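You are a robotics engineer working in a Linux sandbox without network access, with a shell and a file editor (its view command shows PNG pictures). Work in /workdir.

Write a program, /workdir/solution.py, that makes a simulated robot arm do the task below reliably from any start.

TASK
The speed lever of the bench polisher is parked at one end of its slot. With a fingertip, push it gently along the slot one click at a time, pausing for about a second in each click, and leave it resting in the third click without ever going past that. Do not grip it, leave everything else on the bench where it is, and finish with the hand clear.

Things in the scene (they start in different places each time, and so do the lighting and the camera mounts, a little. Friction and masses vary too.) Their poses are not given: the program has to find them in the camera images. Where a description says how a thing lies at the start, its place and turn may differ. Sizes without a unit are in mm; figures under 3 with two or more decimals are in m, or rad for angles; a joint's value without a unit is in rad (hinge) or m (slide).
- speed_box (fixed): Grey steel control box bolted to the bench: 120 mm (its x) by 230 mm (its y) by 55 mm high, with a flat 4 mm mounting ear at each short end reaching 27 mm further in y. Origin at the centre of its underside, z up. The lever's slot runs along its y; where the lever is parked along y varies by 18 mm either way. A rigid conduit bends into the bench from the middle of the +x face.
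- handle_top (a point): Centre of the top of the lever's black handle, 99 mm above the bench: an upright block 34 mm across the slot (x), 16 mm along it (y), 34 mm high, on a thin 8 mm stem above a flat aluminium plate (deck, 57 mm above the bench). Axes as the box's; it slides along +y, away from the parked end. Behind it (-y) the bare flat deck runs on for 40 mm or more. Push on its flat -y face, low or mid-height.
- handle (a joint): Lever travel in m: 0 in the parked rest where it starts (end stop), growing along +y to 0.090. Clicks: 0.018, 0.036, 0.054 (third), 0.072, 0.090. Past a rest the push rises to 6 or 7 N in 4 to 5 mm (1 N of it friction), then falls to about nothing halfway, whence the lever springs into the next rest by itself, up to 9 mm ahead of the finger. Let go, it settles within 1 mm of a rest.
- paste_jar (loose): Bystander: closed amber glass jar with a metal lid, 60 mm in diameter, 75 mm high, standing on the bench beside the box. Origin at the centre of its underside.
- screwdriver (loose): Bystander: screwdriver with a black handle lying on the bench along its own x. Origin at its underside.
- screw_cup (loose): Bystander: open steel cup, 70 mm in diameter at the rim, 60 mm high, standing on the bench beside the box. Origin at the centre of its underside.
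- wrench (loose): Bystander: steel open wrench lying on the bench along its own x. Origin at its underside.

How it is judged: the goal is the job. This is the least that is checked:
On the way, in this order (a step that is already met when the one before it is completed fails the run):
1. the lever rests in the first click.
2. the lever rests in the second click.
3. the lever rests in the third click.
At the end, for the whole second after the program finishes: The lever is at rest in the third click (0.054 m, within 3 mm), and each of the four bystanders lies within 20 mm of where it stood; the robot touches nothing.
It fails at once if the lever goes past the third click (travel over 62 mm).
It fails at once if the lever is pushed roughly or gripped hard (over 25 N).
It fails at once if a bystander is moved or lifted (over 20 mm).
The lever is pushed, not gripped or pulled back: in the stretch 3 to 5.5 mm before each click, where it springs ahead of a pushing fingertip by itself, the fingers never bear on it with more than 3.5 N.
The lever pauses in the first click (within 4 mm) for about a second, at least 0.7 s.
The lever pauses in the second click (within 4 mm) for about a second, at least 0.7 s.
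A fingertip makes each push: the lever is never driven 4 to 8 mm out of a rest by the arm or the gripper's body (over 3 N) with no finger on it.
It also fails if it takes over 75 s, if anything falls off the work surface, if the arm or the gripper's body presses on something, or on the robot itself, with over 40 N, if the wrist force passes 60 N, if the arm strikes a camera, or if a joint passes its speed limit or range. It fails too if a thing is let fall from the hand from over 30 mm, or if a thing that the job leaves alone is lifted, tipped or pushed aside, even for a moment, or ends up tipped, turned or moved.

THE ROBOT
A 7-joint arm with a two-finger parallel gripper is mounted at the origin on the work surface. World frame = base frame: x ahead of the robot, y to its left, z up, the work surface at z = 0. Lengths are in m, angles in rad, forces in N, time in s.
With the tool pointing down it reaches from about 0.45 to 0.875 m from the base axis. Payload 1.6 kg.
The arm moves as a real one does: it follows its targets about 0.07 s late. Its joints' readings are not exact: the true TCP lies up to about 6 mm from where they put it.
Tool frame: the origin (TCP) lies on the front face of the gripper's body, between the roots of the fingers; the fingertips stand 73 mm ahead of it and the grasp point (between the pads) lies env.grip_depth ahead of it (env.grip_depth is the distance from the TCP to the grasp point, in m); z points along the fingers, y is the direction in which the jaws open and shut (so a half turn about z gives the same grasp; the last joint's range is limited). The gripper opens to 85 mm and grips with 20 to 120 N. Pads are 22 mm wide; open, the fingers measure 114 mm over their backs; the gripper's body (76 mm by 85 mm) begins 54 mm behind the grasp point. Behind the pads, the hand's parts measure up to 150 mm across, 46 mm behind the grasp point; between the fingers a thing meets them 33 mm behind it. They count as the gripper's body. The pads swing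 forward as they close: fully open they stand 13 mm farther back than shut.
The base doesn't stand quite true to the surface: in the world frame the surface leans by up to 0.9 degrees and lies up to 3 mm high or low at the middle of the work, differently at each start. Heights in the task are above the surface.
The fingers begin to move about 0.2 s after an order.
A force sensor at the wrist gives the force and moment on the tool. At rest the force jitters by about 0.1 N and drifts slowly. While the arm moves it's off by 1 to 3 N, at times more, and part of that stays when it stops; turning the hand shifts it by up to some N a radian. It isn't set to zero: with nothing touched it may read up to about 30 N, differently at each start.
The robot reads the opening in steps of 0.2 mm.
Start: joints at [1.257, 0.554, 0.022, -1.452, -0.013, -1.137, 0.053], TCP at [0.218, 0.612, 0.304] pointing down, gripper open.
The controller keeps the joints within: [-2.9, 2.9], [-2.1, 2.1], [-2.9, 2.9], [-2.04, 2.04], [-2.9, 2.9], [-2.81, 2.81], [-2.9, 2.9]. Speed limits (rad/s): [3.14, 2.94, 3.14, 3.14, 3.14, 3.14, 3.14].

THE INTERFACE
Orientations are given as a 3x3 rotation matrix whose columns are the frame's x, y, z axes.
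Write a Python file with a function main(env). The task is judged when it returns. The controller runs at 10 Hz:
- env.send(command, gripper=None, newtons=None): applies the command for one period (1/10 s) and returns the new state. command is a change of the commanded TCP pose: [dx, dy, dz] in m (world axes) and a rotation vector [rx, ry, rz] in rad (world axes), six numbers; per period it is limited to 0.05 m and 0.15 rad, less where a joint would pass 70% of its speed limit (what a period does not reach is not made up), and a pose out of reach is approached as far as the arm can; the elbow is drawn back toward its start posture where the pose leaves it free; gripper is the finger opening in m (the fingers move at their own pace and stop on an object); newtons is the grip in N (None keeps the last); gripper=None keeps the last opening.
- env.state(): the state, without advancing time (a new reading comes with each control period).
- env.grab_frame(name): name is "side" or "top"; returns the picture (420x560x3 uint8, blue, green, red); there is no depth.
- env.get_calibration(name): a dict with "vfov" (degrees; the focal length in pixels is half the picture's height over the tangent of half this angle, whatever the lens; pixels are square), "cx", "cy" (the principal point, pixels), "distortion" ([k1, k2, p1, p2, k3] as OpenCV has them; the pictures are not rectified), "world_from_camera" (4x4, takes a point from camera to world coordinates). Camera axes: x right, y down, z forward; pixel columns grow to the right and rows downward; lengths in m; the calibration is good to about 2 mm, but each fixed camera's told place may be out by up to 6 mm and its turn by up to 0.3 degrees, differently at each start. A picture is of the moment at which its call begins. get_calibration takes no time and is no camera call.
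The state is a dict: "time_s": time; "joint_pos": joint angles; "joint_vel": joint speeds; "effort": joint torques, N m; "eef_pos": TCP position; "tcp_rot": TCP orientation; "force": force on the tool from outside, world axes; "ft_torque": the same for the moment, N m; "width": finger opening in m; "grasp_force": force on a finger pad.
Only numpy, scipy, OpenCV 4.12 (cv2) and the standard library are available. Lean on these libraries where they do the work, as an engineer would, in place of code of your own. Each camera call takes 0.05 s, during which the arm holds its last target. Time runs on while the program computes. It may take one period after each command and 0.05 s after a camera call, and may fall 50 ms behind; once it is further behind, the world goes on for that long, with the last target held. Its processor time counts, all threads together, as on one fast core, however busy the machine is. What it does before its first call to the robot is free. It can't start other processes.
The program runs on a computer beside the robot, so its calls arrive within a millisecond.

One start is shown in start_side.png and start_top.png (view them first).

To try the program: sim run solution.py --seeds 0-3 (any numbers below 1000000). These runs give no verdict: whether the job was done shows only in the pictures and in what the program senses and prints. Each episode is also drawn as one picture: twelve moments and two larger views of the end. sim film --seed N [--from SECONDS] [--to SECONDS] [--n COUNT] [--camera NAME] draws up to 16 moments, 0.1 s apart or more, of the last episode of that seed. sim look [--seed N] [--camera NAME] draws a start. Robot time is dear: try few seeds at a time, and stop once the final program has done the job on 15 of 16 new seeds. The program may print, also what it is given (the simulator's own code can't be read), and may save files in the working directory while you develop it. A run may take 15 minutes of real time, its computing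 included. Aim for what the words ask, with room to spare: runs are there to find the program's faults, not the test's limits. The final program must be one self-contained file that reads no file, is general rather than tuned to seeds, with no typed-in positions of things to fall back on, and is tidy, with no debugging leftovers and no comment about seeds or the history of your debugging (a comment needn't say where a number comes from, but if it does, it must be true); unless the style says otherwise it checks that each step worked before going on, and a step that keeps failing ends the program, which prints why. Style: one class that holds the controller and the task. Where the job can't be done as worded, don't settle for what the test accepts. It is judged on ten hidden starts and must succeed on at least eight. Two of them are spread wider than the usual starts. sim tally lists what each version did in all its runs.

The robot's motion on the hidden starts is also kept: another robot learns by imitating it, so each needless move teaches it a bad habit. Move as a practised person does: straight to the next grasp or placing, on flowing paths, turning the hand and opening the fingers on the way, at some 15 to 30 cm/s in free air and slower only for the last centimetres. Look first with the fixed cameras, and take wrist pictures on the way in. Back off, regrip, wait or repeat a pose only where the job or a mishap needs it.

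View /workdir/start_side.png

View /workdir/start_top.png

```bash
cd /workdir; ls -la; sim --help; sim run --help; sim look --help; nproc
```

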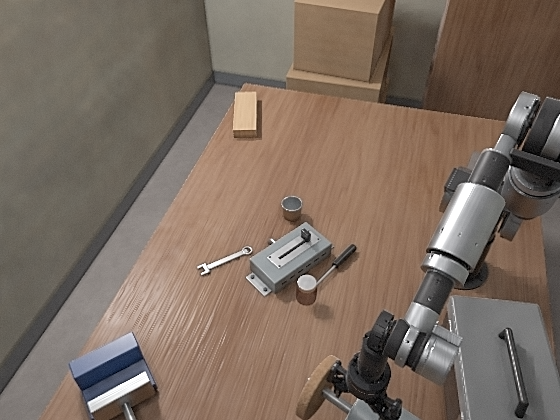

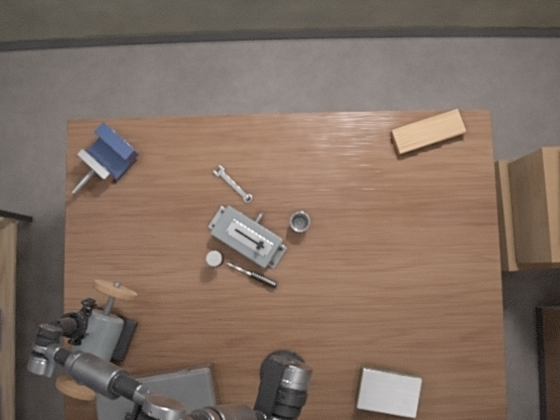

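```text
total 656
drwxr-xr-x  3 agent agent   4096 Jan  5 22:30 .
drwxr-xr-x 23 root  root    4096 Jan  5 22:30 ..
drwxr-xr-x  2 agent agent   4096 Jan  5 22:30 pics
-rw-r--r--  1 agent agent 354183 Jan  1  1970 start_side.png
-rw-r--r--  1 agent agent 299752 Jan  1  1970 start_top.png
usage: sim [-h] {run,look,film,tally} ...

positional arguments:
  {run,look,film,tally}

options:
  -h, --help            show this help message and exit
usage: sim run [-h] [--seeds SEEDS] [--film] program

positional arguments:
  program

options:
  -h, --help     show this help message and exit
  --seeds SEEDS
  --film
usage: sim look [-h] [--seed SEED] [--camera CAMERA]

options:
  -h, --help       show this help message and exit
  --seed SEED
  --camera CAMERA
4
```

```bash
cd /workdir; mkdir -p data; cat > cap.py <<'E'
import numpy as np, pickle, time, os
def main(env):
    d={'state':env.state(),'grip_depth':env.grip_depth}
    for n in('side','top'):
        d[n]=[env.grab_frame(n) for _ in range(3)]; d[n+'_cal']=env.get_calibration(n)
        print(n,d[n+'_cal'])
    print(d['state'],env.grip_depth)
    fn='data/c_%d.pkl'%time.time_ns()
    print(fn)
    pickle.dump(d,open(fn,'wb'))
E
sim run cap.py --seeds 0-3; sim look --seed 5; ls data pics
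```

```text
seed 0: ran (1.6 s)
  peaks (forces smoothed over 0.04 s; joint_speed as a share of its limit): {'wrist_N': 0.02, 'joint_speed': 0.0}
  printed:
    side {'vfov': 45.13958011391487, 'cx': 278.64744782013, 'cy': 210.62758893469038, 'distortion': array([0.06483971, 0.        , 0.        , 0.        , 0.        ]), 'world_from_camera': array([[-0.95037411, -0.23247146,  0.20675124,  0.24832111],
           [-0.31087144,  0.68362199, -0.66031804,  1.04986941],
           [ 0.0121654 , -0.69182223, -0.72196538,  1.22986167],
           [ 0.        ,  0.        ,  0.        ,  1.        ]])}
    top {'vfov': 42.96223933724659, 'cx': 273.36383988810053, 'cy': 212.95210780806246, 'distortion': array([-0.09137374,  0.        ,  0.        ,  0.        ,  0.        ]), 'world_from_camera': array([[-0.00734283, -0.99410774,  0.10814754,  0.38015977],
           [-0.999943  ,  0.0081379 ,  0.00691221, -0.01278139],
           [-0.00775158, -0.10809062, -0.99411082,  1.90052227],
           [ 0.        ,  0.        ,  0.        ,  1.        ]])}
    {'time_s': 0.0, 'joint_pos': array([ 1.25719716,  0.55371132,  0.0224806 , -1.45252358, -0.01292209,
           -1.1365819 ,  0.05281145]), 'joint_vel': array([-7.79603297e-04, -3.25306599e-04, -5.67687301e-04, -2.12576235e-05,
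            4.13343299e-04,  9.90224595e-04,  1.06695877e-05]), 'effort': array([-7.19478195e-02, -4.60011862e+01, -1.76933487e+00,  1.25715896e+01,
           -5.42102945e-01, -3.19464011e-02,  4.43068147e-03]), 'eef_pos': array([0.2176762 , 0.6120314 , 0.30347187]), 'tcp_rot': array([[ 3.35053445e-01,  9.42199036e-01, -4.06779951e-04],
           [ 9.42198502e-01, -3.35053688e-01, -1.00434596e-03],
           [-1.08258691e-03, -4.67578884e-05, -9.99999413e-01]]), 'force': array([  4.4622408 ,   8.62758186, -14.45446236]), 'ft_torque': array([ 0.21269614, -0.26642886, -0.09571049]), 'grasp_force': 0.0, 'width': 0.085306} 0.0539
    data/c_1799188270401279870.pkl
seed 1: ran (1.6 s)
  peaks (forces smoothed over 0.04 s; joint_speed as a share of its limit): {'wrist_N': 0.02, 'joint_speed': 0.0}
  printed:
    side {'vfov': 45.13958011391487, 'cx': 278.64744782013, 'cy': 210.62758893469038, 'distortion': array([0.06483971, 0.        , 0.        , 0.        , 0.        ]), 'world_from_camera': array([[-0.9603124 , -0.19943344,  0.19500359,  0.26290361],
           [-0.2789156 ,  0.69283201, -0.6649736 ,  1.07544419],
           [-0.00248676, -0.69297194, -0.72096027,  1.23571036],
           [ 0.        ,  0.        ,  0.        ,  1.        ]])}
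    top {'vfov': 42.96223933724659, 'cx': 273.36383988810053, 'cy': 212.95210780806246, 'distortion': array([-0.09137374,  0.        ,  0.        ,  0.        ,  0.        ]), 'world_from_camera': array([[-2.01258366e-02, -9.94624719e-01,  1.01570761e-01,
             3.86017886e-01],
           [-9.99791049e-01,  2.03852417e-02,  1.51651934e-03,
             1.52376174e-02],
           [-3.57891214e-03, -1.01519017e-01, -9.94827161e-01,
             1.92129536e+00],
           [ 0.00000000e+00,  0.00000000e+00,  0.00000000e+00,
             1.00000000e+00]])}
    {'time_s': 0.0, 'joint_pos': array([ 1.25722616,  0.55437963,  0.02247047, -1.45253609, -0.01291704,
           -1.13656537,  0.05279696]), 'joint_vel': array([-5.64555742e-04, -3.69396884e-05,  8.00373589e-04, -2.27940684e-05,
            6.56785305e-04,  1.57253291e-03,  1.02080798e-04]), 'effort': array([-5.31896752e-01, -4.10767431e+01, -1.85810547e+00,  1.26669114e+01,
           -5.56903907e-01, -9.85833359e-03,  4.34234932e-03]), 'eef_pos': array([0.21766648, 0.61204838, 0.3030335 ]), 'tcp_rot': array([[ 3.35022168e-01,  9.42210047e-01, -6.11148467e-04],
           [ 9.42208626e-01, -3.35022725e-01, -1.63654789e-03],
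           [-1.74672049e-03, -2.75495332e-05, -9.99998474e-01]]), 'force': array([ 1.29892266, -8.1884527 , -3.72629452]), 'ft_torque': array([-0.08796497,  0.02014746, -0.09515424]), 'grasp_force': 0.0, 'width': 0.085306} 0.0539
    data/c_1799188269982711923.pkl
seed 2: ran (1.6 s)
  peaks (forces smoothed over 0.04 s; joint_speed as a share of its limit): {'wrist_N': 0.03, 'joint_speed': 0.0}
  printed:
    side {'vfov': 45.13958011391487, 'cx': 278.64744782013, 'cy': 210.62758893469038, 'distortion': array([0.06483971, 0.        , 0.        , 0.        , 0.        ]), 'world_from_camera': array([[-0.95018706, -0.22303276,  0.21771758,  0.2405239 ],
           [-0.3116532 ,  0.68907545, -0.65425325,  1.0652554 ],
           [-0.00410393, -0.68951535, -0.72425944,  1.26414036],
           [ 0.        ,  0.        ,  0.        ,  1.        ]])}
    top {'vfov': 42.96223933724659, 'cx': 273.36383988810053, 'cy': 212.95210780806246, 'distortion': array([-0.09137374,  0.        ,  0.        ,  0.        ,  0.        ]), 'world_from_camera': array([[ 0.01453909, -0.99321628,  0.11536909,  0.36851007],
           [-0.99987159, -0.01521931, -0.00501732,  0.01059124],
           [ 0.00673912, -0.11528133, -0.99331002,  1.92327507],
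           [ 0.        ,  0.        ,  0.        ,  1.        ]])}
    {'time_s': 0.0, 'joint_pos': array([ 1.25720887,  0.55439027,  0.02247434, -1.45153602, -0.01292843,
           -1.13655562,  0.05280181]), 'joint_vel': array([ 5.30483219e-04,  2.23037182e-05,  2.96873722e-04, -7.29457340e-04,
            3.85281562e-04,  3.89590399e-05,  2.67965813e-04]), 'effort': array([ 4.21705236e-02, -4.16793839e+01, -1.75248276e+00,  1.41605984e+01,
           -5.36217728e-01, -3.64615457e-02, -7.63392358e-04]), 'eef_pos': array([0.217802  , 0.61243995, 0.30340511]), 'tcp_rot': array([[ 3.35046924e-01,  9.42201391e-01, -3.13480064e-04],
           [ 9.42201146e-01, -3.35047064e-01, -6.82669677e-04],
           [-7.48242894e-04, -6.66349002e-05, -9.99999718e-01]]), 'force': array([ -0.33317287,  -3.1502973 , -12.39472252]), 'ft_torque': array([ 0.1071968 ,  0.17446304, -0.04883657]), 'grasp_force': 0.0, 'width': 0.085306} 0.0539
    data/c_1799188269739154936.pkl
seed 3: ran (1.6 s)
  peaks (forces smoothed over 0.04 s; joint_speed as a share of its limit): {'wrist_N': 0.02, 'joint_speed': 0.0}
  printed:
    side {'vfov': 45.13958011391487, 'cx': 278.64744782013, 'cy': 210.62758893469038, 'distortion': array([0.06483971, 0.        , 0.        , 0.        , 0.        ]), 'world_from_camera': array([[-0.95325802, -0.20595199,  0.22109484,  0.20941416],
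           [-0.30206237,  0.66789996, -0.68019701,  1.07869647],
           [-0.00758131, -0.71518769, -0.69889133,  1.21611759],
           [ 0.        ,  0.        ,  0.        ,  1.        ]])}
    top {'vfov': 42.96223933724659, 'cx': 273.36383988810053, 'cy': 212.95210780806246, 'distortion': array([-0.09137374,  0.        ,  0.        ,  0.        ,  0.        ]), 'world_from_camera': array([[ 0.02341203, -0.99395524,  0.10726066,  0.357985  ],
           [-0.99970183, -0.02253188,  0.00941044,  0.00551147],
           [-0.00693677, -0.107449  , -0.9941864 ,  1.91989727],
           [ 0.        ,  0.        ,  0.        ,  1.        ]])}
    {'time_s': 0.0, 'joint_pos': array([ 1.25717695,  0.55371675,  0.02245908, -1.45252435, -0.01291399,
           -1.13656514,  0.05280419]), 'joint_vel': array([ 1.13686019e-04,  3.80954772e-04, -1.47281178e-04,  6.80728484e-04,
           -7.40193075e-07, -1.76374642e-03,  2.26435621e-04]), 'effort': array([ 5.86599652e-01, -4.60292229e+01, -1.54163852e+00,  1.25585021e+01,
           -5.12448762e-01, -3.02349689e-02,  5.34164097e-03]), 'eef_pos': array([0.21769843, 0.6120256 , 0.30346885]), 'tcp_rot': array([[ 3.35086106e-01,  9.42187424e-01, -4.00217438e-04],
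           [ 9.42186899e-01, -3.35086342e-01, -9.95563829e-04],
           [-1.07211512e-03, -4.34800199e-05, -9.99999424e-01]]), 'force': array([ 4.06117774, -0.03238538,  0.34790217]), 'ft_torque': array([-0.00084411, -0.0574457 , -0.03463416]), 'grasp_force': 0.0, 'width': 0.085306} 0.0539
    data/c_1799188269951421050.pkl
4 run
picture: /workdir/pics/look_1.png
data:
c_1799188269739154936.pkl
c_1799188269951421050.pkl
c_1799188269982711923.pkl
c_1799188270401279870.pkl

pics:
look_1.png
```

```bash
cd /workdir; mv data/c_1799188270401279870.pkl data/s0.pkl; mv data/c_1799188269982711923.pkl data/s1.pkl; mv data/c_1799188269739154936.pkl data/s2.pkl; mv data/c_1799188269951421050.pkl data/s3.pkl
cat > crop.py <<'E'
import pickle,cv2,numpy as np,sys
def proj(c,P):
    T=np.linalg.inv(c['world_from_camera']);f=210/np.tan(np.radians(c['vfov'])/2)
    K=np.array([[f,0,c['cx']],[0,f,c['cy']],[0,0,1]])
    return cv2.projectPoints(np.array(P,float).reshape(-1,3),cv2.Rodrigues(T[:3,:3])[0],T[:3,3],K,c['distortion'])[0].reshape(-1,2)
rows=[]
for s in range(4):
    d=pickle.load(open(f'data/s{s}.pkl','rb'));r=[]
    for n in('side','top'):
        u,v=proj(d[n+'_cal'],[.56,0.03,0.03])[0].astype(int)
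        im=np.mean(d[n],0).astype(np.uint8)
        r.append(cv2.resize(im[v-70:v+70,u-90:u+90],None,fx=4,fy=4,interpolation=cv2.INTER_CUBIC))
    rows.append(np.hstack(r))
cv2.imwrite('pics/a.png',np.vstack(rows[:2]));cv2.imwrite('pics/b.png',np.vstack(rows[2:]))
E
python3 crop.py
```

View /workdir/pics/a.png

View /workdir/pics/b.png

View /workdir/pics/look_1.png

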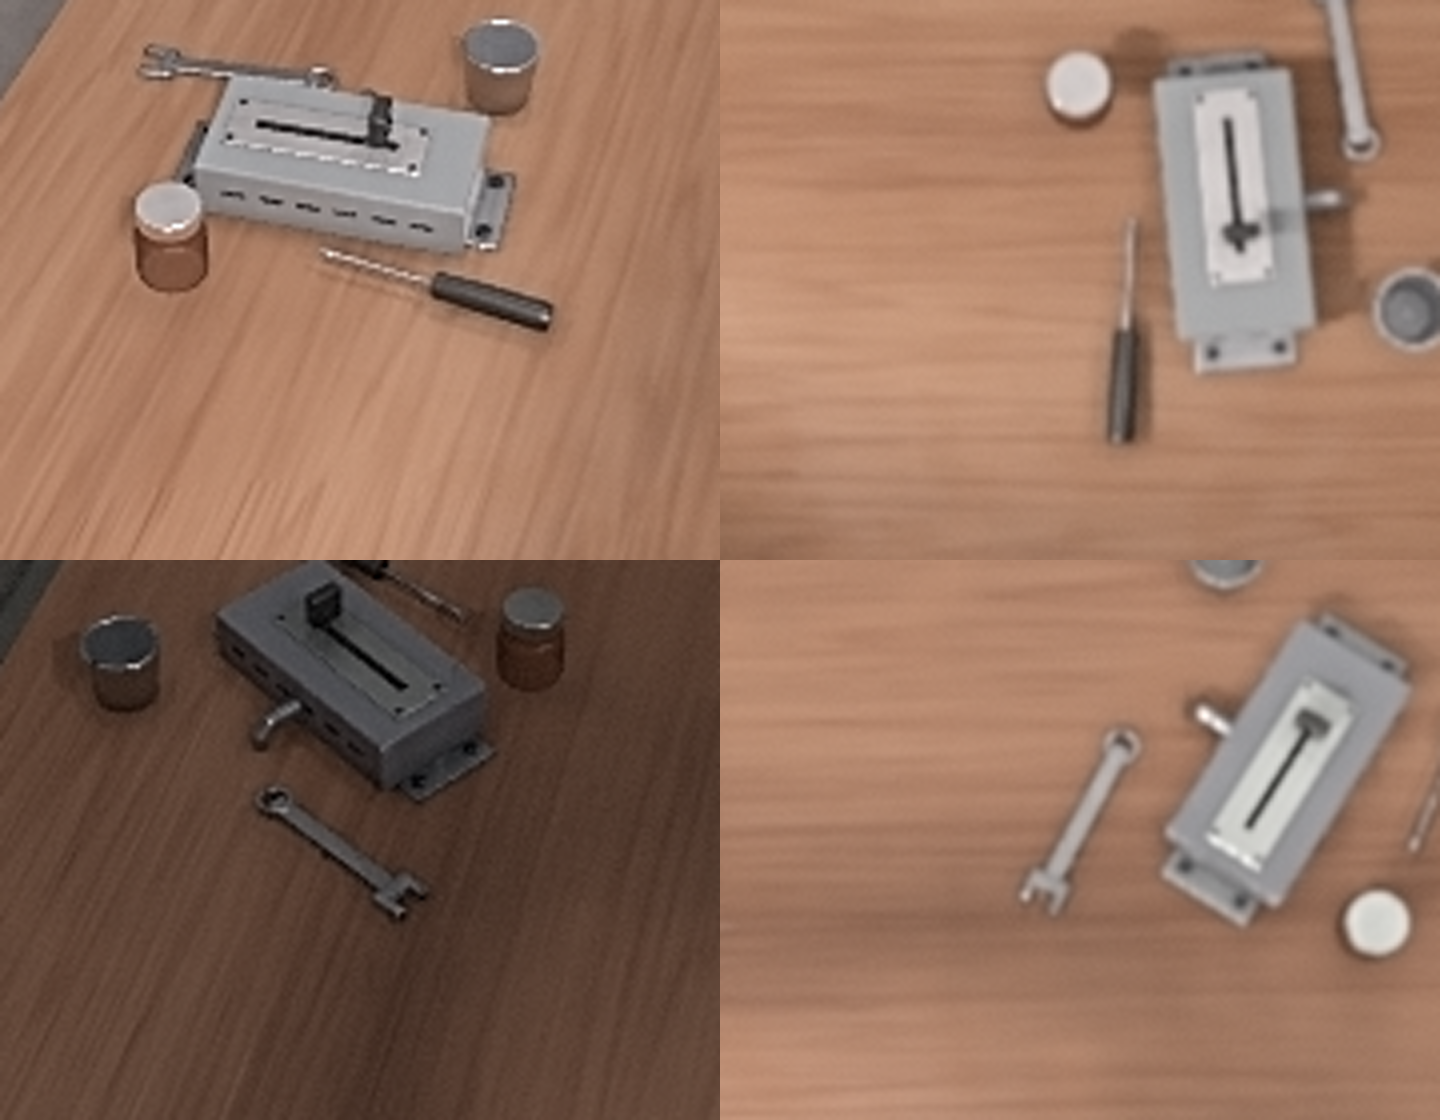

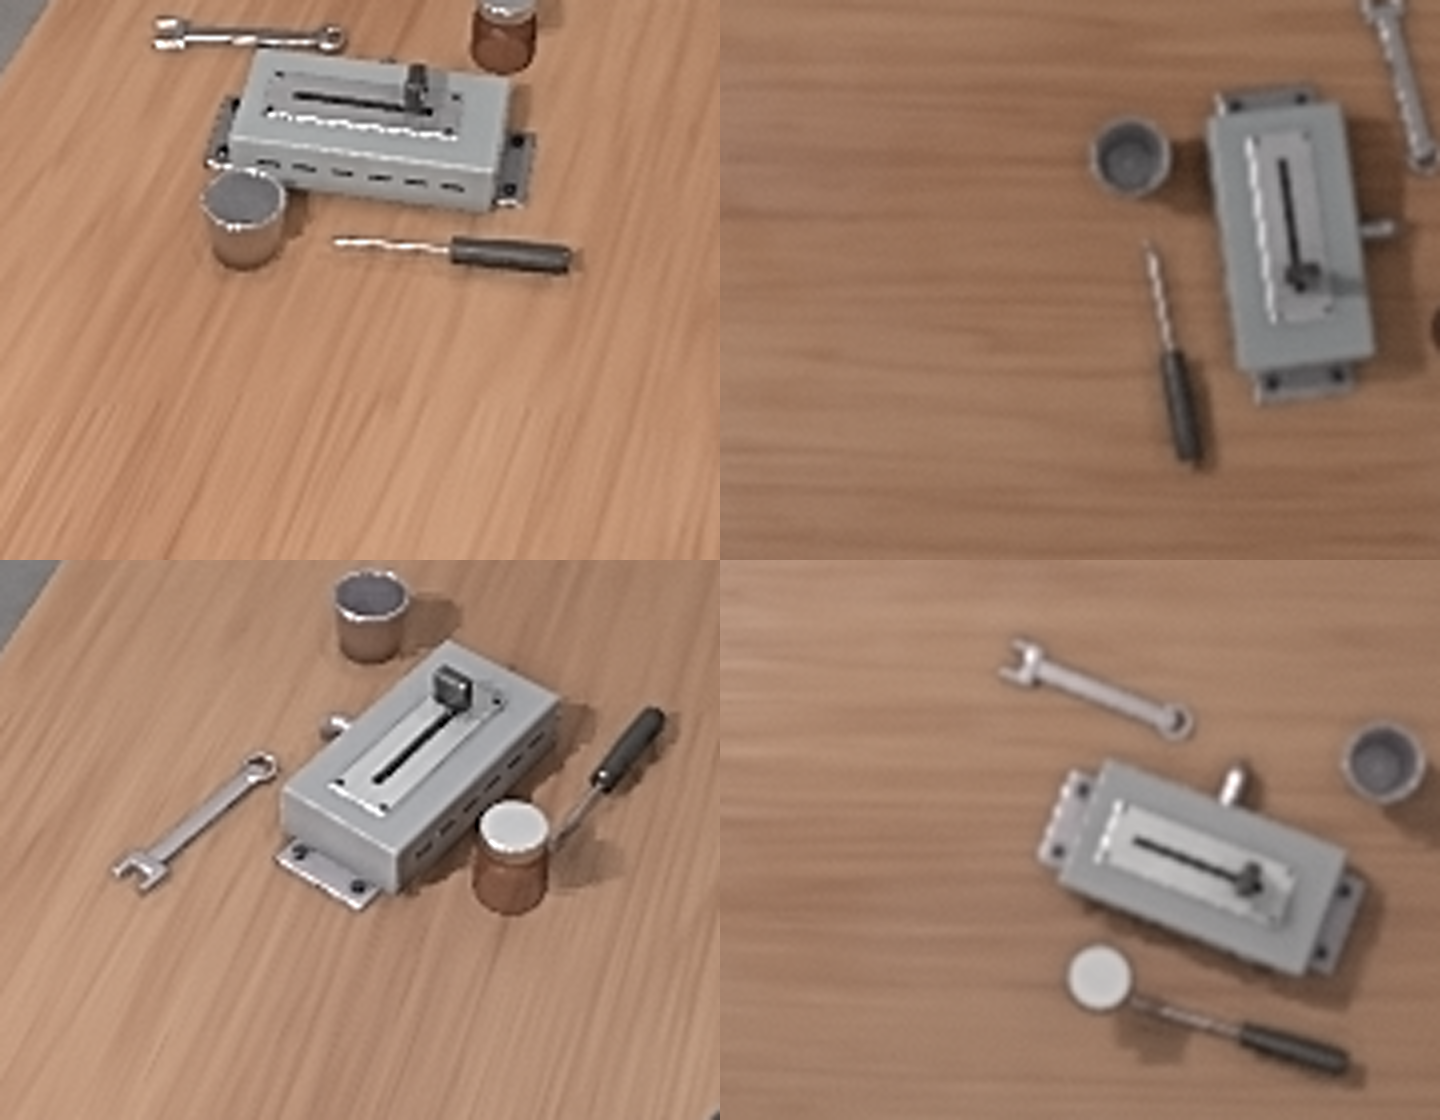

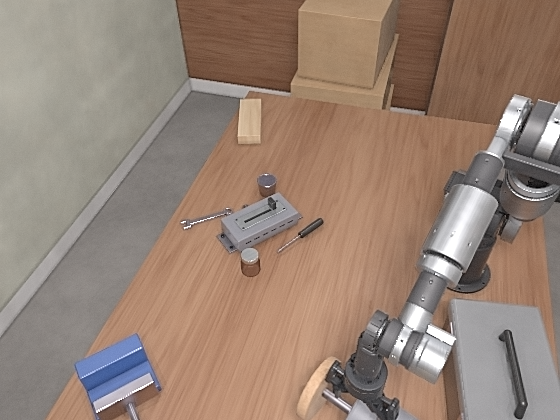

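```bash
cd /workdir; cat > cap.py <<'E'
import numpy as np, pickle, time, os
def main(env):
    d={'state':env.state(),'grip_depth':env.grip_depth}
    for n in('side','top'):
        d[n]=[env.grab_frame(n) for _ in range(1)]; d[n+'_cal']=env.get_calibration(n)
    fn='data/c_%d.pkl'%time.time_ns()
    print(fn)
    pickle.dump(d,open(fn,'wb'))
E
sim run cap.py --seeds 4-19 | awk '/^seed/{s=$2+0} /data\/c_/{system("mv "$1" data/s"s".pkl")}'
cat > m.py <<'E'
import pickle,cv2,numpy as np
def proj(c,P):
    T=np.linalg.inv(c['world_from_camera']);f=210/np.tan(np.radians(c['vfov'])/2)
    K=np.array([[f,0,c['cx']],[0,f,c['cy']],[0,0,1]])
    return cv2.projectPoints(np.array(P,float).reshape(-1,3),cv2.Rodrigues(T[:3,:3])[0],T[:3,3],K,c['distortion'])[0].reshape(-1,2)
X,Y=np.meshgrid(np.arange(.25,1,.002),np.arange(.35,-.35,-.002))
for n in('top','side'):
  t=[]
  for s in range(20):
    d=pickle.load(open(f'data/s{s}.pkl','rb'))
    uv=proj(d[n+'_cal'],np.dstack([X,Y,X*0+.057])).reshape(*X.shape,2).astype('f4')
    t.append(cv2.remap(d[n][0],uv,None,cv2.INTER_CUBIC))
  cv2.imwrite(f'pics/{n}.png',np.vstack([np.hstack(t[i:i+5]) for i in range(0,20,5)]))
E
python3 m.py
```

View /workdir/pics/top.png

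View /workdir/pics/side.png

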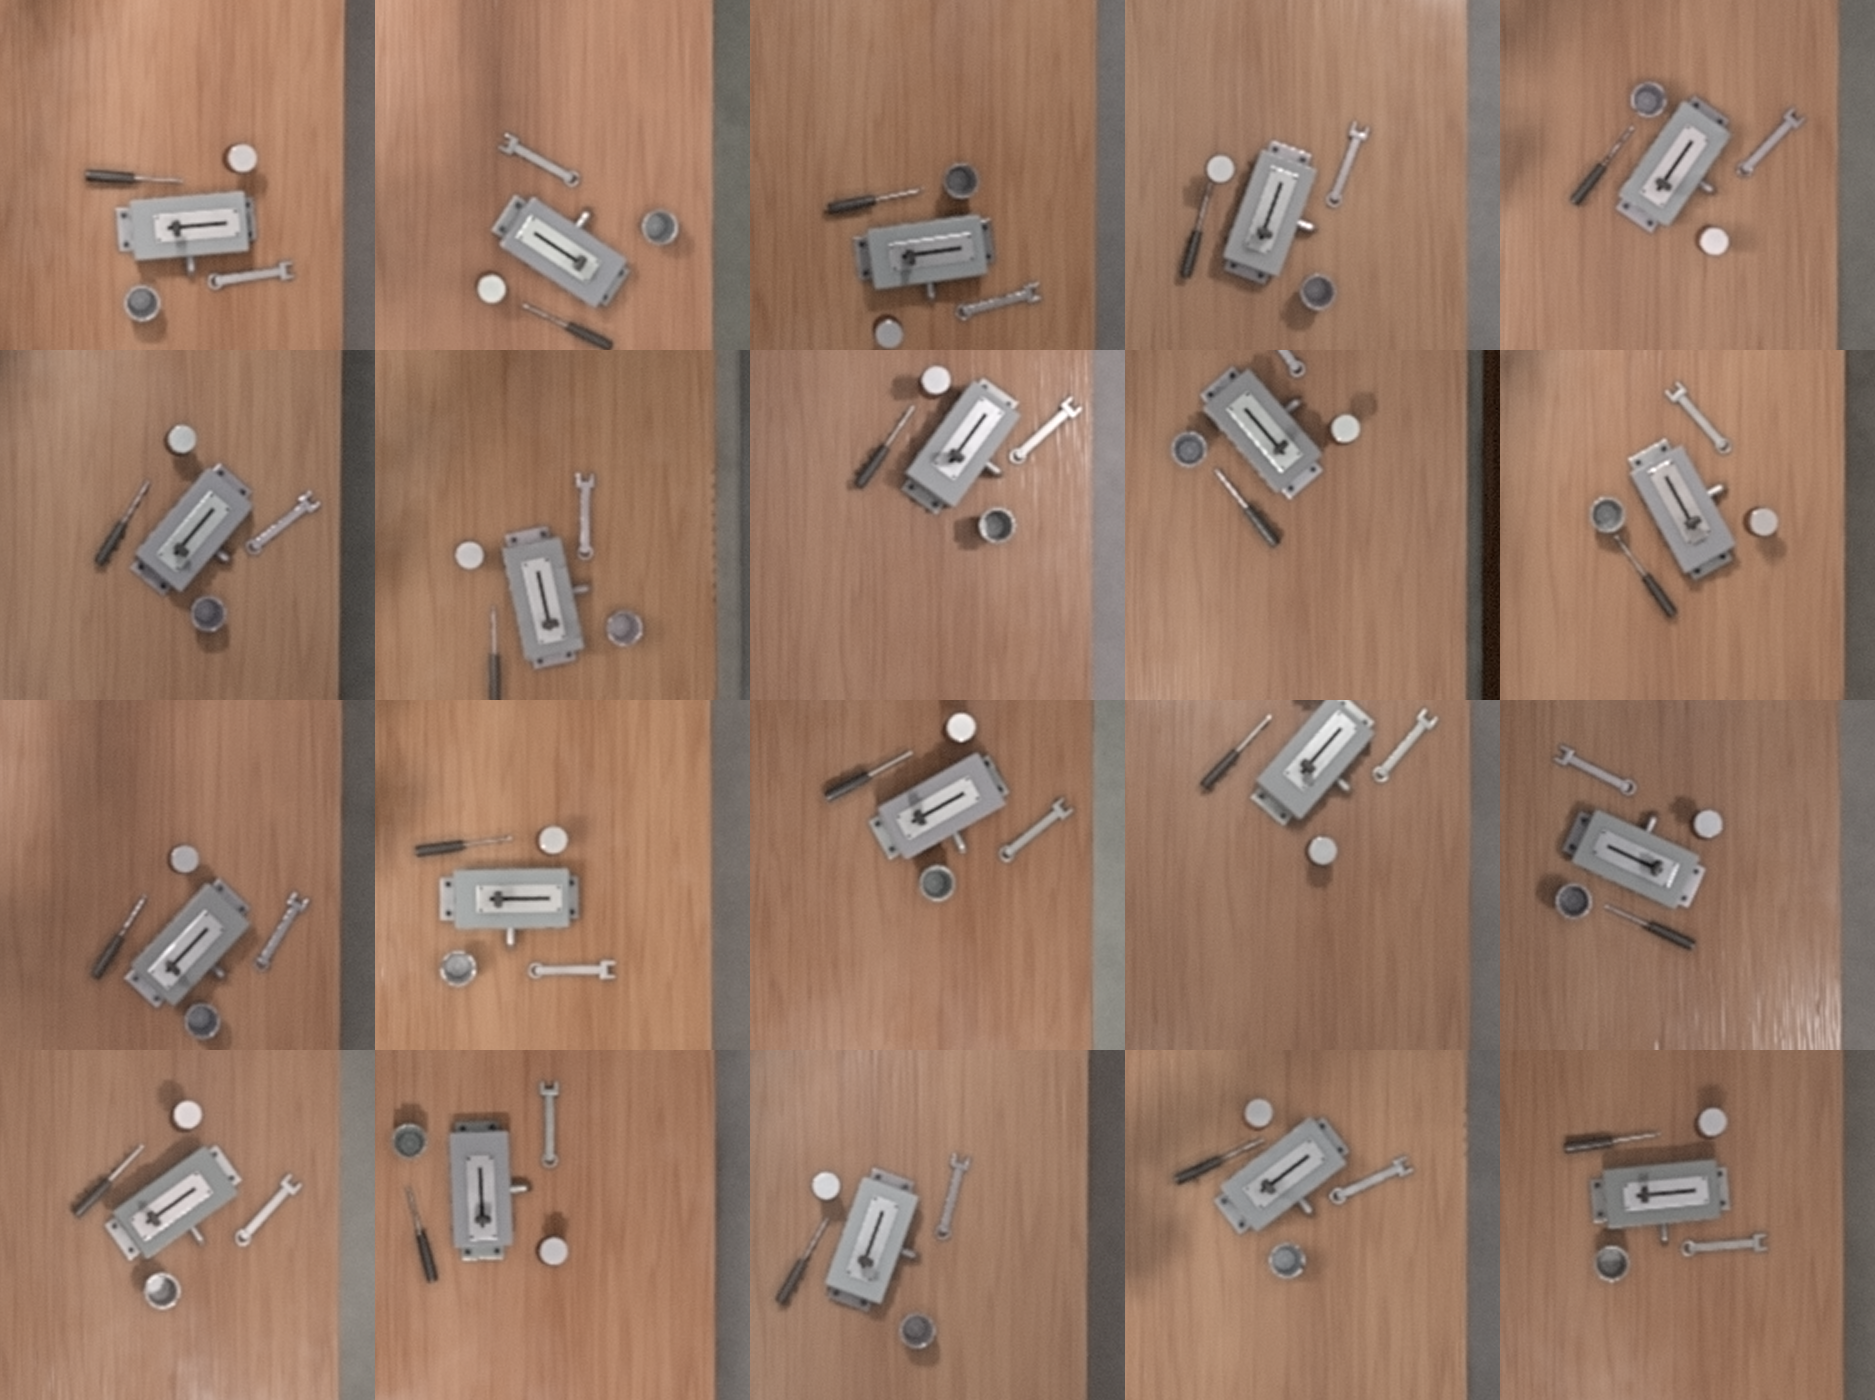

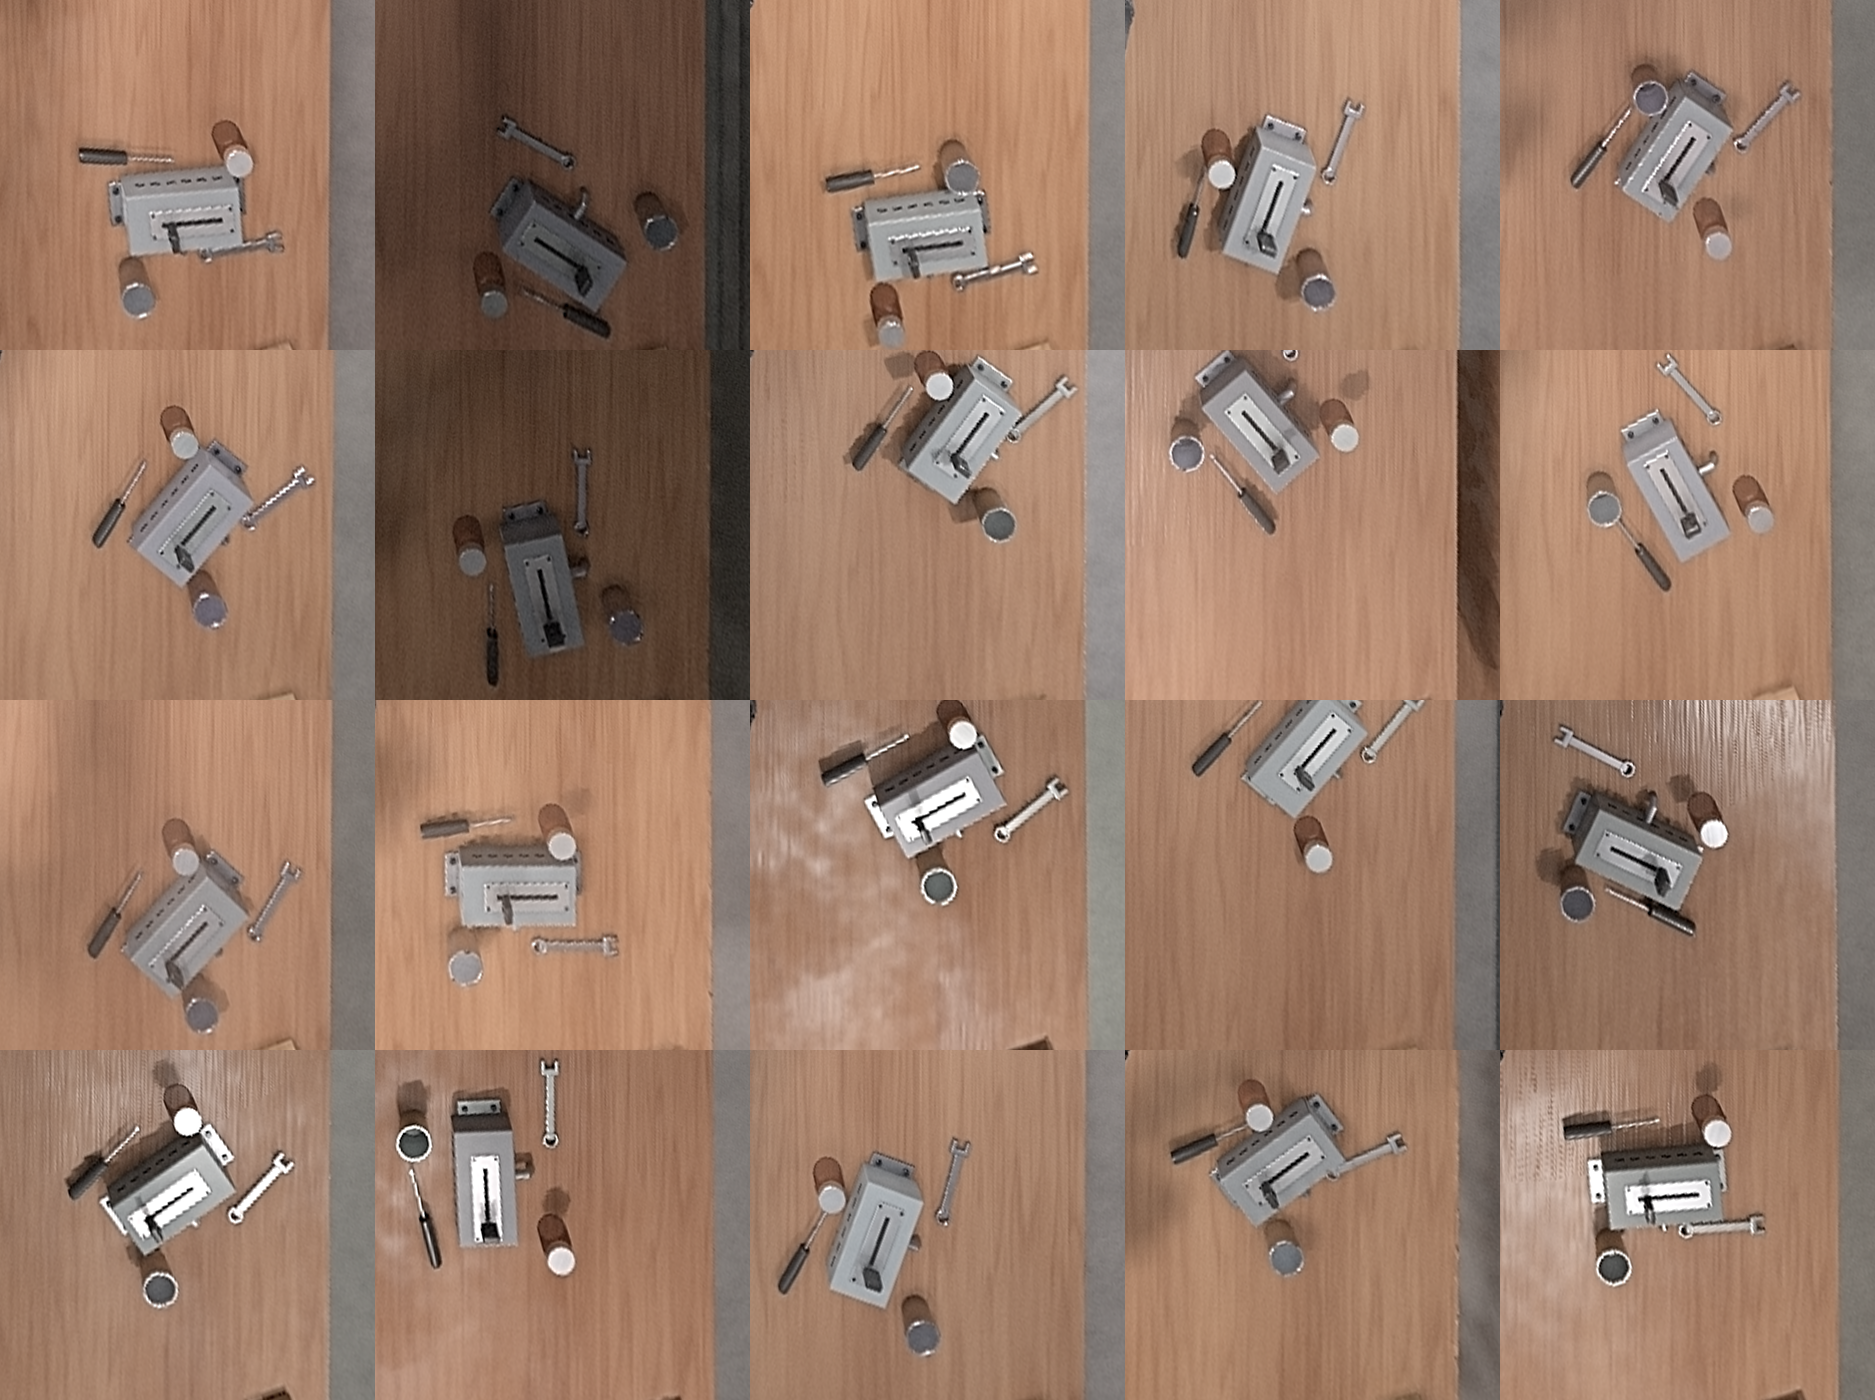

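```bash
cd /workdir; cat > per.py <<'E'
import pickle,cv2,numpy as np,time,itertools
from scipy.optimize import least_squares
from scipy.special import expit
def proj(c,P):
    T=np.linalg.inv(c['world_from_camera']);f=210/np.tan(np.radians(c['vfov'])/2)
    K=np.array([[f,0,c['cx']],[0,f,c['cy']],[0,0,1]])
    return cv2.projectPoints(np.array(P,float).reshape(-1,3),cv2.Rodrigues(T[:3,:3])[0],T[:3,3],K,c['distortion'])[0].reshape(-1,2)
def block(p,w,y0,y1,z0,z1):
    P=np.array(list(itertools.product((-w/2,w/2),(y0,y1),(z0,z1))));c,s=np.cos(p[2]),np.sin(p[2])
    return P@np.array([[c,s,0],[-s,c,0],[0,0,1]])+[p[0],p[1],0]
def hull(cal,P): return cv2.convexHull(proj(cal,P).astype('f4'))[:,0]
def cover(cal,P,px):
    q=proj(cal,P);h=q[cv2.convexHull(q.astype('f4'),returnPoints=False)[:,0]]
    e=np.roll(h,-1,0)-h;n=np.c_[-e[:,1],e[:,0]]/np.linalg.norm(e,axis=1)[:,None]
    return expit((px@n.T-(n*h).sum(1))/.4).prod(1)
def box(im,cal):
    r=.004;X,Y=np.meshgrid(np.arange(.1,1.1,r),np.arange(-.7,.7,r))
    uv=proj(cal,np.dstack([X,Y,X*0+.055])).reshape(*X.shape,2).astype('f4')
    S=cv2.cvtColor(cv2.remap(im,uv,None,cv2.INTER_LINEAR),cv2.COLOR_BGR2HSV)[...,1].astype('f4')
    g=(S<.5*np.median(S)).astype('f4');best=(-1,)
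    u,v=np.meshgrid(*[np.arange(-42,43)*r]*2)
    for a in np.radians(np.arange(0,180,5)):
        x,y=abs(u*np.cos(a)+v*np.sin(a)),abs(-u*np.sin(a)+v*np.cos(a))
        i=(x<.06)&(y<.115);o=(x<.08)&(y<.16)&~i&~((x<.045)&(y<.142))
        _,m,_,l=cv2.minMaxLoc(cv2.filter2D(g,-1,(i/i.sum()-o/o.sum()).astype('f4')))
        if m>best[0]:best=(m,X[l[::-1]],Y[l[::-1]],a)
    return best
G=[.06,-.04,.12,.007,-.013,.103]
def pix(im,cal,b):
    m=np.zeros(im.shape[:2],'u1');cv2.fillConvexPoly(m,np.round(hull(cal,block(b,.09,-.105,.105,.055,.055))).astype('i4'),1)
    v,u=np.nonzero(m);g=cv2.cvtColor(im,cv2.COLOR_BGR2GRAY)[v,u].astype(float)
    return np.c_[u,v].astype(float),g/g.mean()
def res(p,cal,px,g,G=G,full=False):
    d=cover(cal,block(p,*G[:3],.057,.057),px);s=cover(cal,block(p,*G[3:],.057,.057),px);h=cover(cal,block(p,.034,-.008,.008,.065,.099),px)
    A=np.c_[(1-d)*(1-h),d*(1-s)*(1-h),s*(1-h),h];k=np.linalg.lstsq(A,g,rcond=None)[0]
    return k if full else A@k-g
if __name__=='__main__':
  np.set_printoptions(precision=1,suppress=True,linewidth=200);tiles=[];GG=[]
  for s in range(20):
    d=pickle.load(open(f'data/s{s}.pkl','rb'));t=time.process_time()
    m,*b=box(d['top'][0],d['top_cal']);out=[]
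    for n in('top','side'):
        cal=d[n+'_cal'];px,g=pix(d[n][0],cal,b)
        if n=='top':c=[(b[0]-np.sin(a)*y,b[1]+np.cos(a)*y,a) for a in(b[2],b[2]+np.pi) for y in np.arange(-.08,0,.006)]
        else:c=[p+[x,y,0] for x in np.arange(-2,3)*.006 for y in np.arange(-2,3)*.006]
        p=min(c,key=lambda p:(res(p,cal,px,g)**2).sum())
        r=least_squares(res,p,args=(cal,px,g),x_scale=[.001,.001,.02]);p=r.x
        r2=least_squares(lambda q:res(q[:3],cal,px,g,q[3:]),np.r_[p,G],x_scale=[.001,.001,.02]+[.001]*6,max_nfev=20)
        GG.append(r2.x[3:]);out.append(p)
        print(s,n,'box%.2f R2 %.2f'%(m,1-2*r.cost/g.var()/len(g)),p[:2]*1e3,'%.1f'%np.degrees(p[2]),'off %.0f'%(1e3*(p[:2]-b[:2])@[-np.sin(p[2]),np.cos(p[2])]),r2.x[3:]*1e3,res(p,cal,px,g,full=True))
    print('   diff',(out[0]-out[1])*[1e3,1e3,57.3])
  print(np.median(GG[::2],0)*1e3,np.median(GG[1::2],0)*1e3)
E
python3 per.py
```

```text
0 top box0.94 R2 0.83 [ 599.  -103.9] 274.9 off -25 [ 53.3 -39.4 124.6   6.9 -15.1 104.5] [1.  1.2 0.3 0.5]
0 side box0.94 R2 0.77 [589.5 -99.8] 275.8 off -34 [ 54.  -28.7 112.1   4.3 -16.5 105.5] [ 1.1  1.1 -0.2  0.4]
   diff [ 9.5 -4.  -1. ]
1 top box0.94 R2 0.75 [ 653.7 -171.6] 56.7 off -36 [ 52.8 -30.1 133.5   6.2 -12.5 105.1] [0.9 1.2 0.4 0.6]
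1 side box0.94 R2 0.74 [ 655.7 -182.1] 57.5 off -43 [ 21.5 -14.8 127.5   8.2 -52.8 102.6] [ 1.1  1.1 -0.2  0.4]
   diff [-2.  10.5 -0.9]
2 top box0.92 R2 0.65 [ 565.9 -160.1] 278.2 off -35 [ 61.7 -12.4 128.9   7.7 -16.1 108. ] [1.  1.1 0.2 0.5]
2 side box0.92 R2 0.59 [ 568.2 -149.3] 277.5 off -31 [ 48.5 -42.6 132.1   0.1 -15.5 106.8] [ 1.1  1.  -0.1  0.5]
   diff [ -2.3 -10.9   0.6]
3 top box0.95 R2 0.60 [ 525.5 -113.6] 340.0 off -44 [ 52.7 -14.5 135.4   7.5 -17.1 106.4] [1.  1.1 0.3 0.5]
3 side box0.95 R2 0.67 [ 525.2 -109.4] 339.3 off -40 [ 49.3  -2.6 118.5   6.6 -51.9 104.2] [ 1.   1.2 -0.1  0.5]
   diff [ 0.2 -4.2  0.7]
4 top box0.95 R2 0.85 [573.5 -17.1] 325.4 off -49 [ 52.1 -39.4 126.7   7.2 -16.4 104.6] [0.9 1.2 0.2 0.5]
4 side box0.95 R2 0.70 [579.2 -10.3] 325.8 off -40 [ 59.5 -38.5 118.7   6.6  -9.5 103.4] [ 1.   1.2 -0.1  0.5]
   diff [-5.7 -6.8 -0.4]
5 top box0.92 R2 0.74 [607.3 -47.3] 319.7 off -51 [ 57.5 -36.2 131.    7.8 -13.9 107.1] [0.9 1.2 0.2 0.5]
5 side box0.92 R2 0.75 [610.6 -41.6] 319.2 off -45 [ 70.8 -47.3 134.1   5.7 -13.  104.4] [ 1.1  1.1 -0.   0.5]
   diff [-3.4 -5.7  0.5]
6 top box0.92 R2 0.88 [ 596.4 -193.4] 12.1 off -51 [ 54.8 -38.5 128.1   7.4 -15.3 104.6] [0.9 1.2 0.3 0.6]
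6 side box0.92 R2 0.80 [ 598.7 -187.9] 12.0 off -46 [ 51.6 -31.1 126.7   7.7  -3.  101. ] [ 1.1  1.2 -0.3  0.2]
   diff [-2.4 -5.5  0.1]
7 top box0.91 R2 0.67 [657.9 137.2] 323.8 off -27 [ 54.3 -32.8 134.3   6.4 -18.8 108.2] [0.9 1.2 0.4 0.5]
7 side box0.91 R2 0.66 [661.2 140.4] 323.3 off -22 [ 50.3 -27.7 119.7   6.6 -16.7 105.2] [ 1.   1.1 -0.1  0.5]
   diff [-3.3 -3.2  0.6]
8 top box0.91 R2 0.82 [556.6 153.9] 40.3 off -47 [ 59.4 -41.1 127.    8.  -15.5 105. ] [0.9 1.2 0.2 0.5]
8 side box0.91 R2 0.74 [551.8 150.2] 41.2 off -47 [ 56.1 -33.5 126.5   7.7 -45.  101.9] [1.  1.2 0.  0.5]
   diff [ 4.8  3.7 -0.9]
9 top box0.95 R2 0.61 [631.2   5.8] 28.8 off -30 [ 51.9 -16.6 135.7   7.9 -18.3 105.6] [1.  1.1 0.3 0.5]
9 side box0.95 R2 0.75 [622.1  23.7] 29.3 off -10 [ 50.8 -29.1 116.4   7.6 -56.  101.7] [1.  1.1 0.1 0.6]
   diff [  9.1 -17.9  -0.5]
10 top box0.92 R2 0.79 [ 591.8 -181.2] 316.4 off -60 [ 59.3 -39.3 125.8   8.2 -15.5 105.4] [0.9 1.2 0.3 0.5]
10 side box0.92 R2 0.70 [ 592.1 -170. ] 317.0 off -52 [ 58.2 -31.  117.1   4.2 -14.1 103.5] [1.  1.1 0.2 0.6]
   diff [ -0.3 -11.1  -0.6]
11 top box0.93 R2 0.83 [493.3 -46.7] 270.4 off -27 [ 51.8 -43.6 128.1   7.7 -16.5 104.1] [1.  1.1 0.2 0.5]
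11 side box0.93 R2 0.76 [508.  -44.7] 270.8 off -12 [ 49.9 -42.2 157.2   5.9 -15.3 106.4] [1.  1.1 0.  0.6]
   diff [-14.7  -2.   -0.4]
12 top box0.94 R2 0.79 [586.2 114.2] 298.8 off -47 [ 53.7 -35.9 129.    6.  -15.8 104.8] [0.9 1.2 0.3 0.5]
12 side box0.94 R2 0.69 [587.7 111. ] 299.5 off -47 [ 54.3 -41.9 128.1   0.  -14.9 106. ] [ 0.9  1.3 -0.1  0.4]
   diff [-1.5  3.2 -0.6]
13 top box0.91 R2 0.70 [611.6 215.5] 318.9 off -26 [ 55.2 -33.8 132.5   6.  -14.9 106.5] [0.9 1.2 0.4 0.5]
13 side box0.91 R2 0.72 [600.5 212.9] 319.1 off -35 [ 51.2 -28.5 121.    5.  -14.9 105.6] [ 1.   1.2 -0.1  0.5]
   diff [11.2  2.6 -0.2]
14 top box0.95 R2 0.71 [558.7  15.3] 65.3 off -42 [ 51.9 -49.1 114.7   8.3 -18.2 101.1] [1.  1.1 0.2 0.5]
14 side box0.95 R2 0.73 [564.5  10.4] 64.7 off -49 [ 55.1 -42.8 116.1   7.   -8.5 103.1] [ 1.   1.3 -0.3  0.4]
   diff [-5.8  4.9  0.6]
15 top box0.95 R2 0.81 [555.   13.4] 305.7 off -51 [ 55.5 -36.9 129.1   6.6 -15.3 105.5] [0.9 1.2 0.4 0.6]
15 side box0.95 R2 0.65 [551.7  15.7] 305.8 off -53 [ 52.5 -37.6 128.4   0.  -13.9 102.7] [0.9 1.3 0.1 0.4]
   diff [ 3.4 -2.2 -0.1]
16 top box0.92 R2 0.79 [463.5  11.9] 2.3 off -60 [ 53.5 -45.5 118.    8.6 -15.9 103.2] [1.  1.1 0.2 0.5]
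16 side box0.92 R2 0.73 [474.6  10.1] 2.9 off -63 [ 54.  -40.1 131.8   6.8 -51.9 107.7] [ 0.9  1.4 -0.2  0.3]
   diff [-11.1   1.8  -0.5]
17 top box0.93 R2 0.72 [478.8 -70.7] 340.3 off -41 [ 53.  -14.1 131.2   7.  -15.9 105. ] [1.  1.1 0.4 0.5]
17 side box0.93 R2 0.84 [489.4 -81.4] 340.0 off -47 [ 68.6 -43.3 132.1   6.6 -13.8 103. ] [1.1 1.  0.  0.5]
   diff [-10.6  10.6   0.3]
18 top box0.92 R2 0.86 [533.3  76.2] 307.2 off -39 [ 52.  -38.6 125.7   7.1 -16.1 104.6] [1.  1.1 0.2 0.5]
18 side box0.92 R2 0.76 [532.2  82.1] 306.5 off -36 [ 54.3 -28.5 120.5   5.2 -15.7 104.1] [ 1.   1.2 -0.2  0.4]
   diff [ 1.  -5.9  0.7]
19 top box0.97 R2 0.83 [537.3  60.3] 275.4 off -35 [ 55.2 -37.3 129.2   7.5 -14.8 105.2] [0.9 1.2 0.2 0.5]
19 side box0.97 R2 0.69 [541.1  52.5] 275.3 off -32 [ 52.4 -39.4 125.7   4.4 -15.1 107. ] [ 0.9  1.4 -0.2  0.4]
   diff [-3.9  7.8  0.1]
[ 53.6 -37.1 128.9   7.4 -15.9 105.1] [ 53.2 -35.6 126.1   6.2 -15.2 104.1]
```

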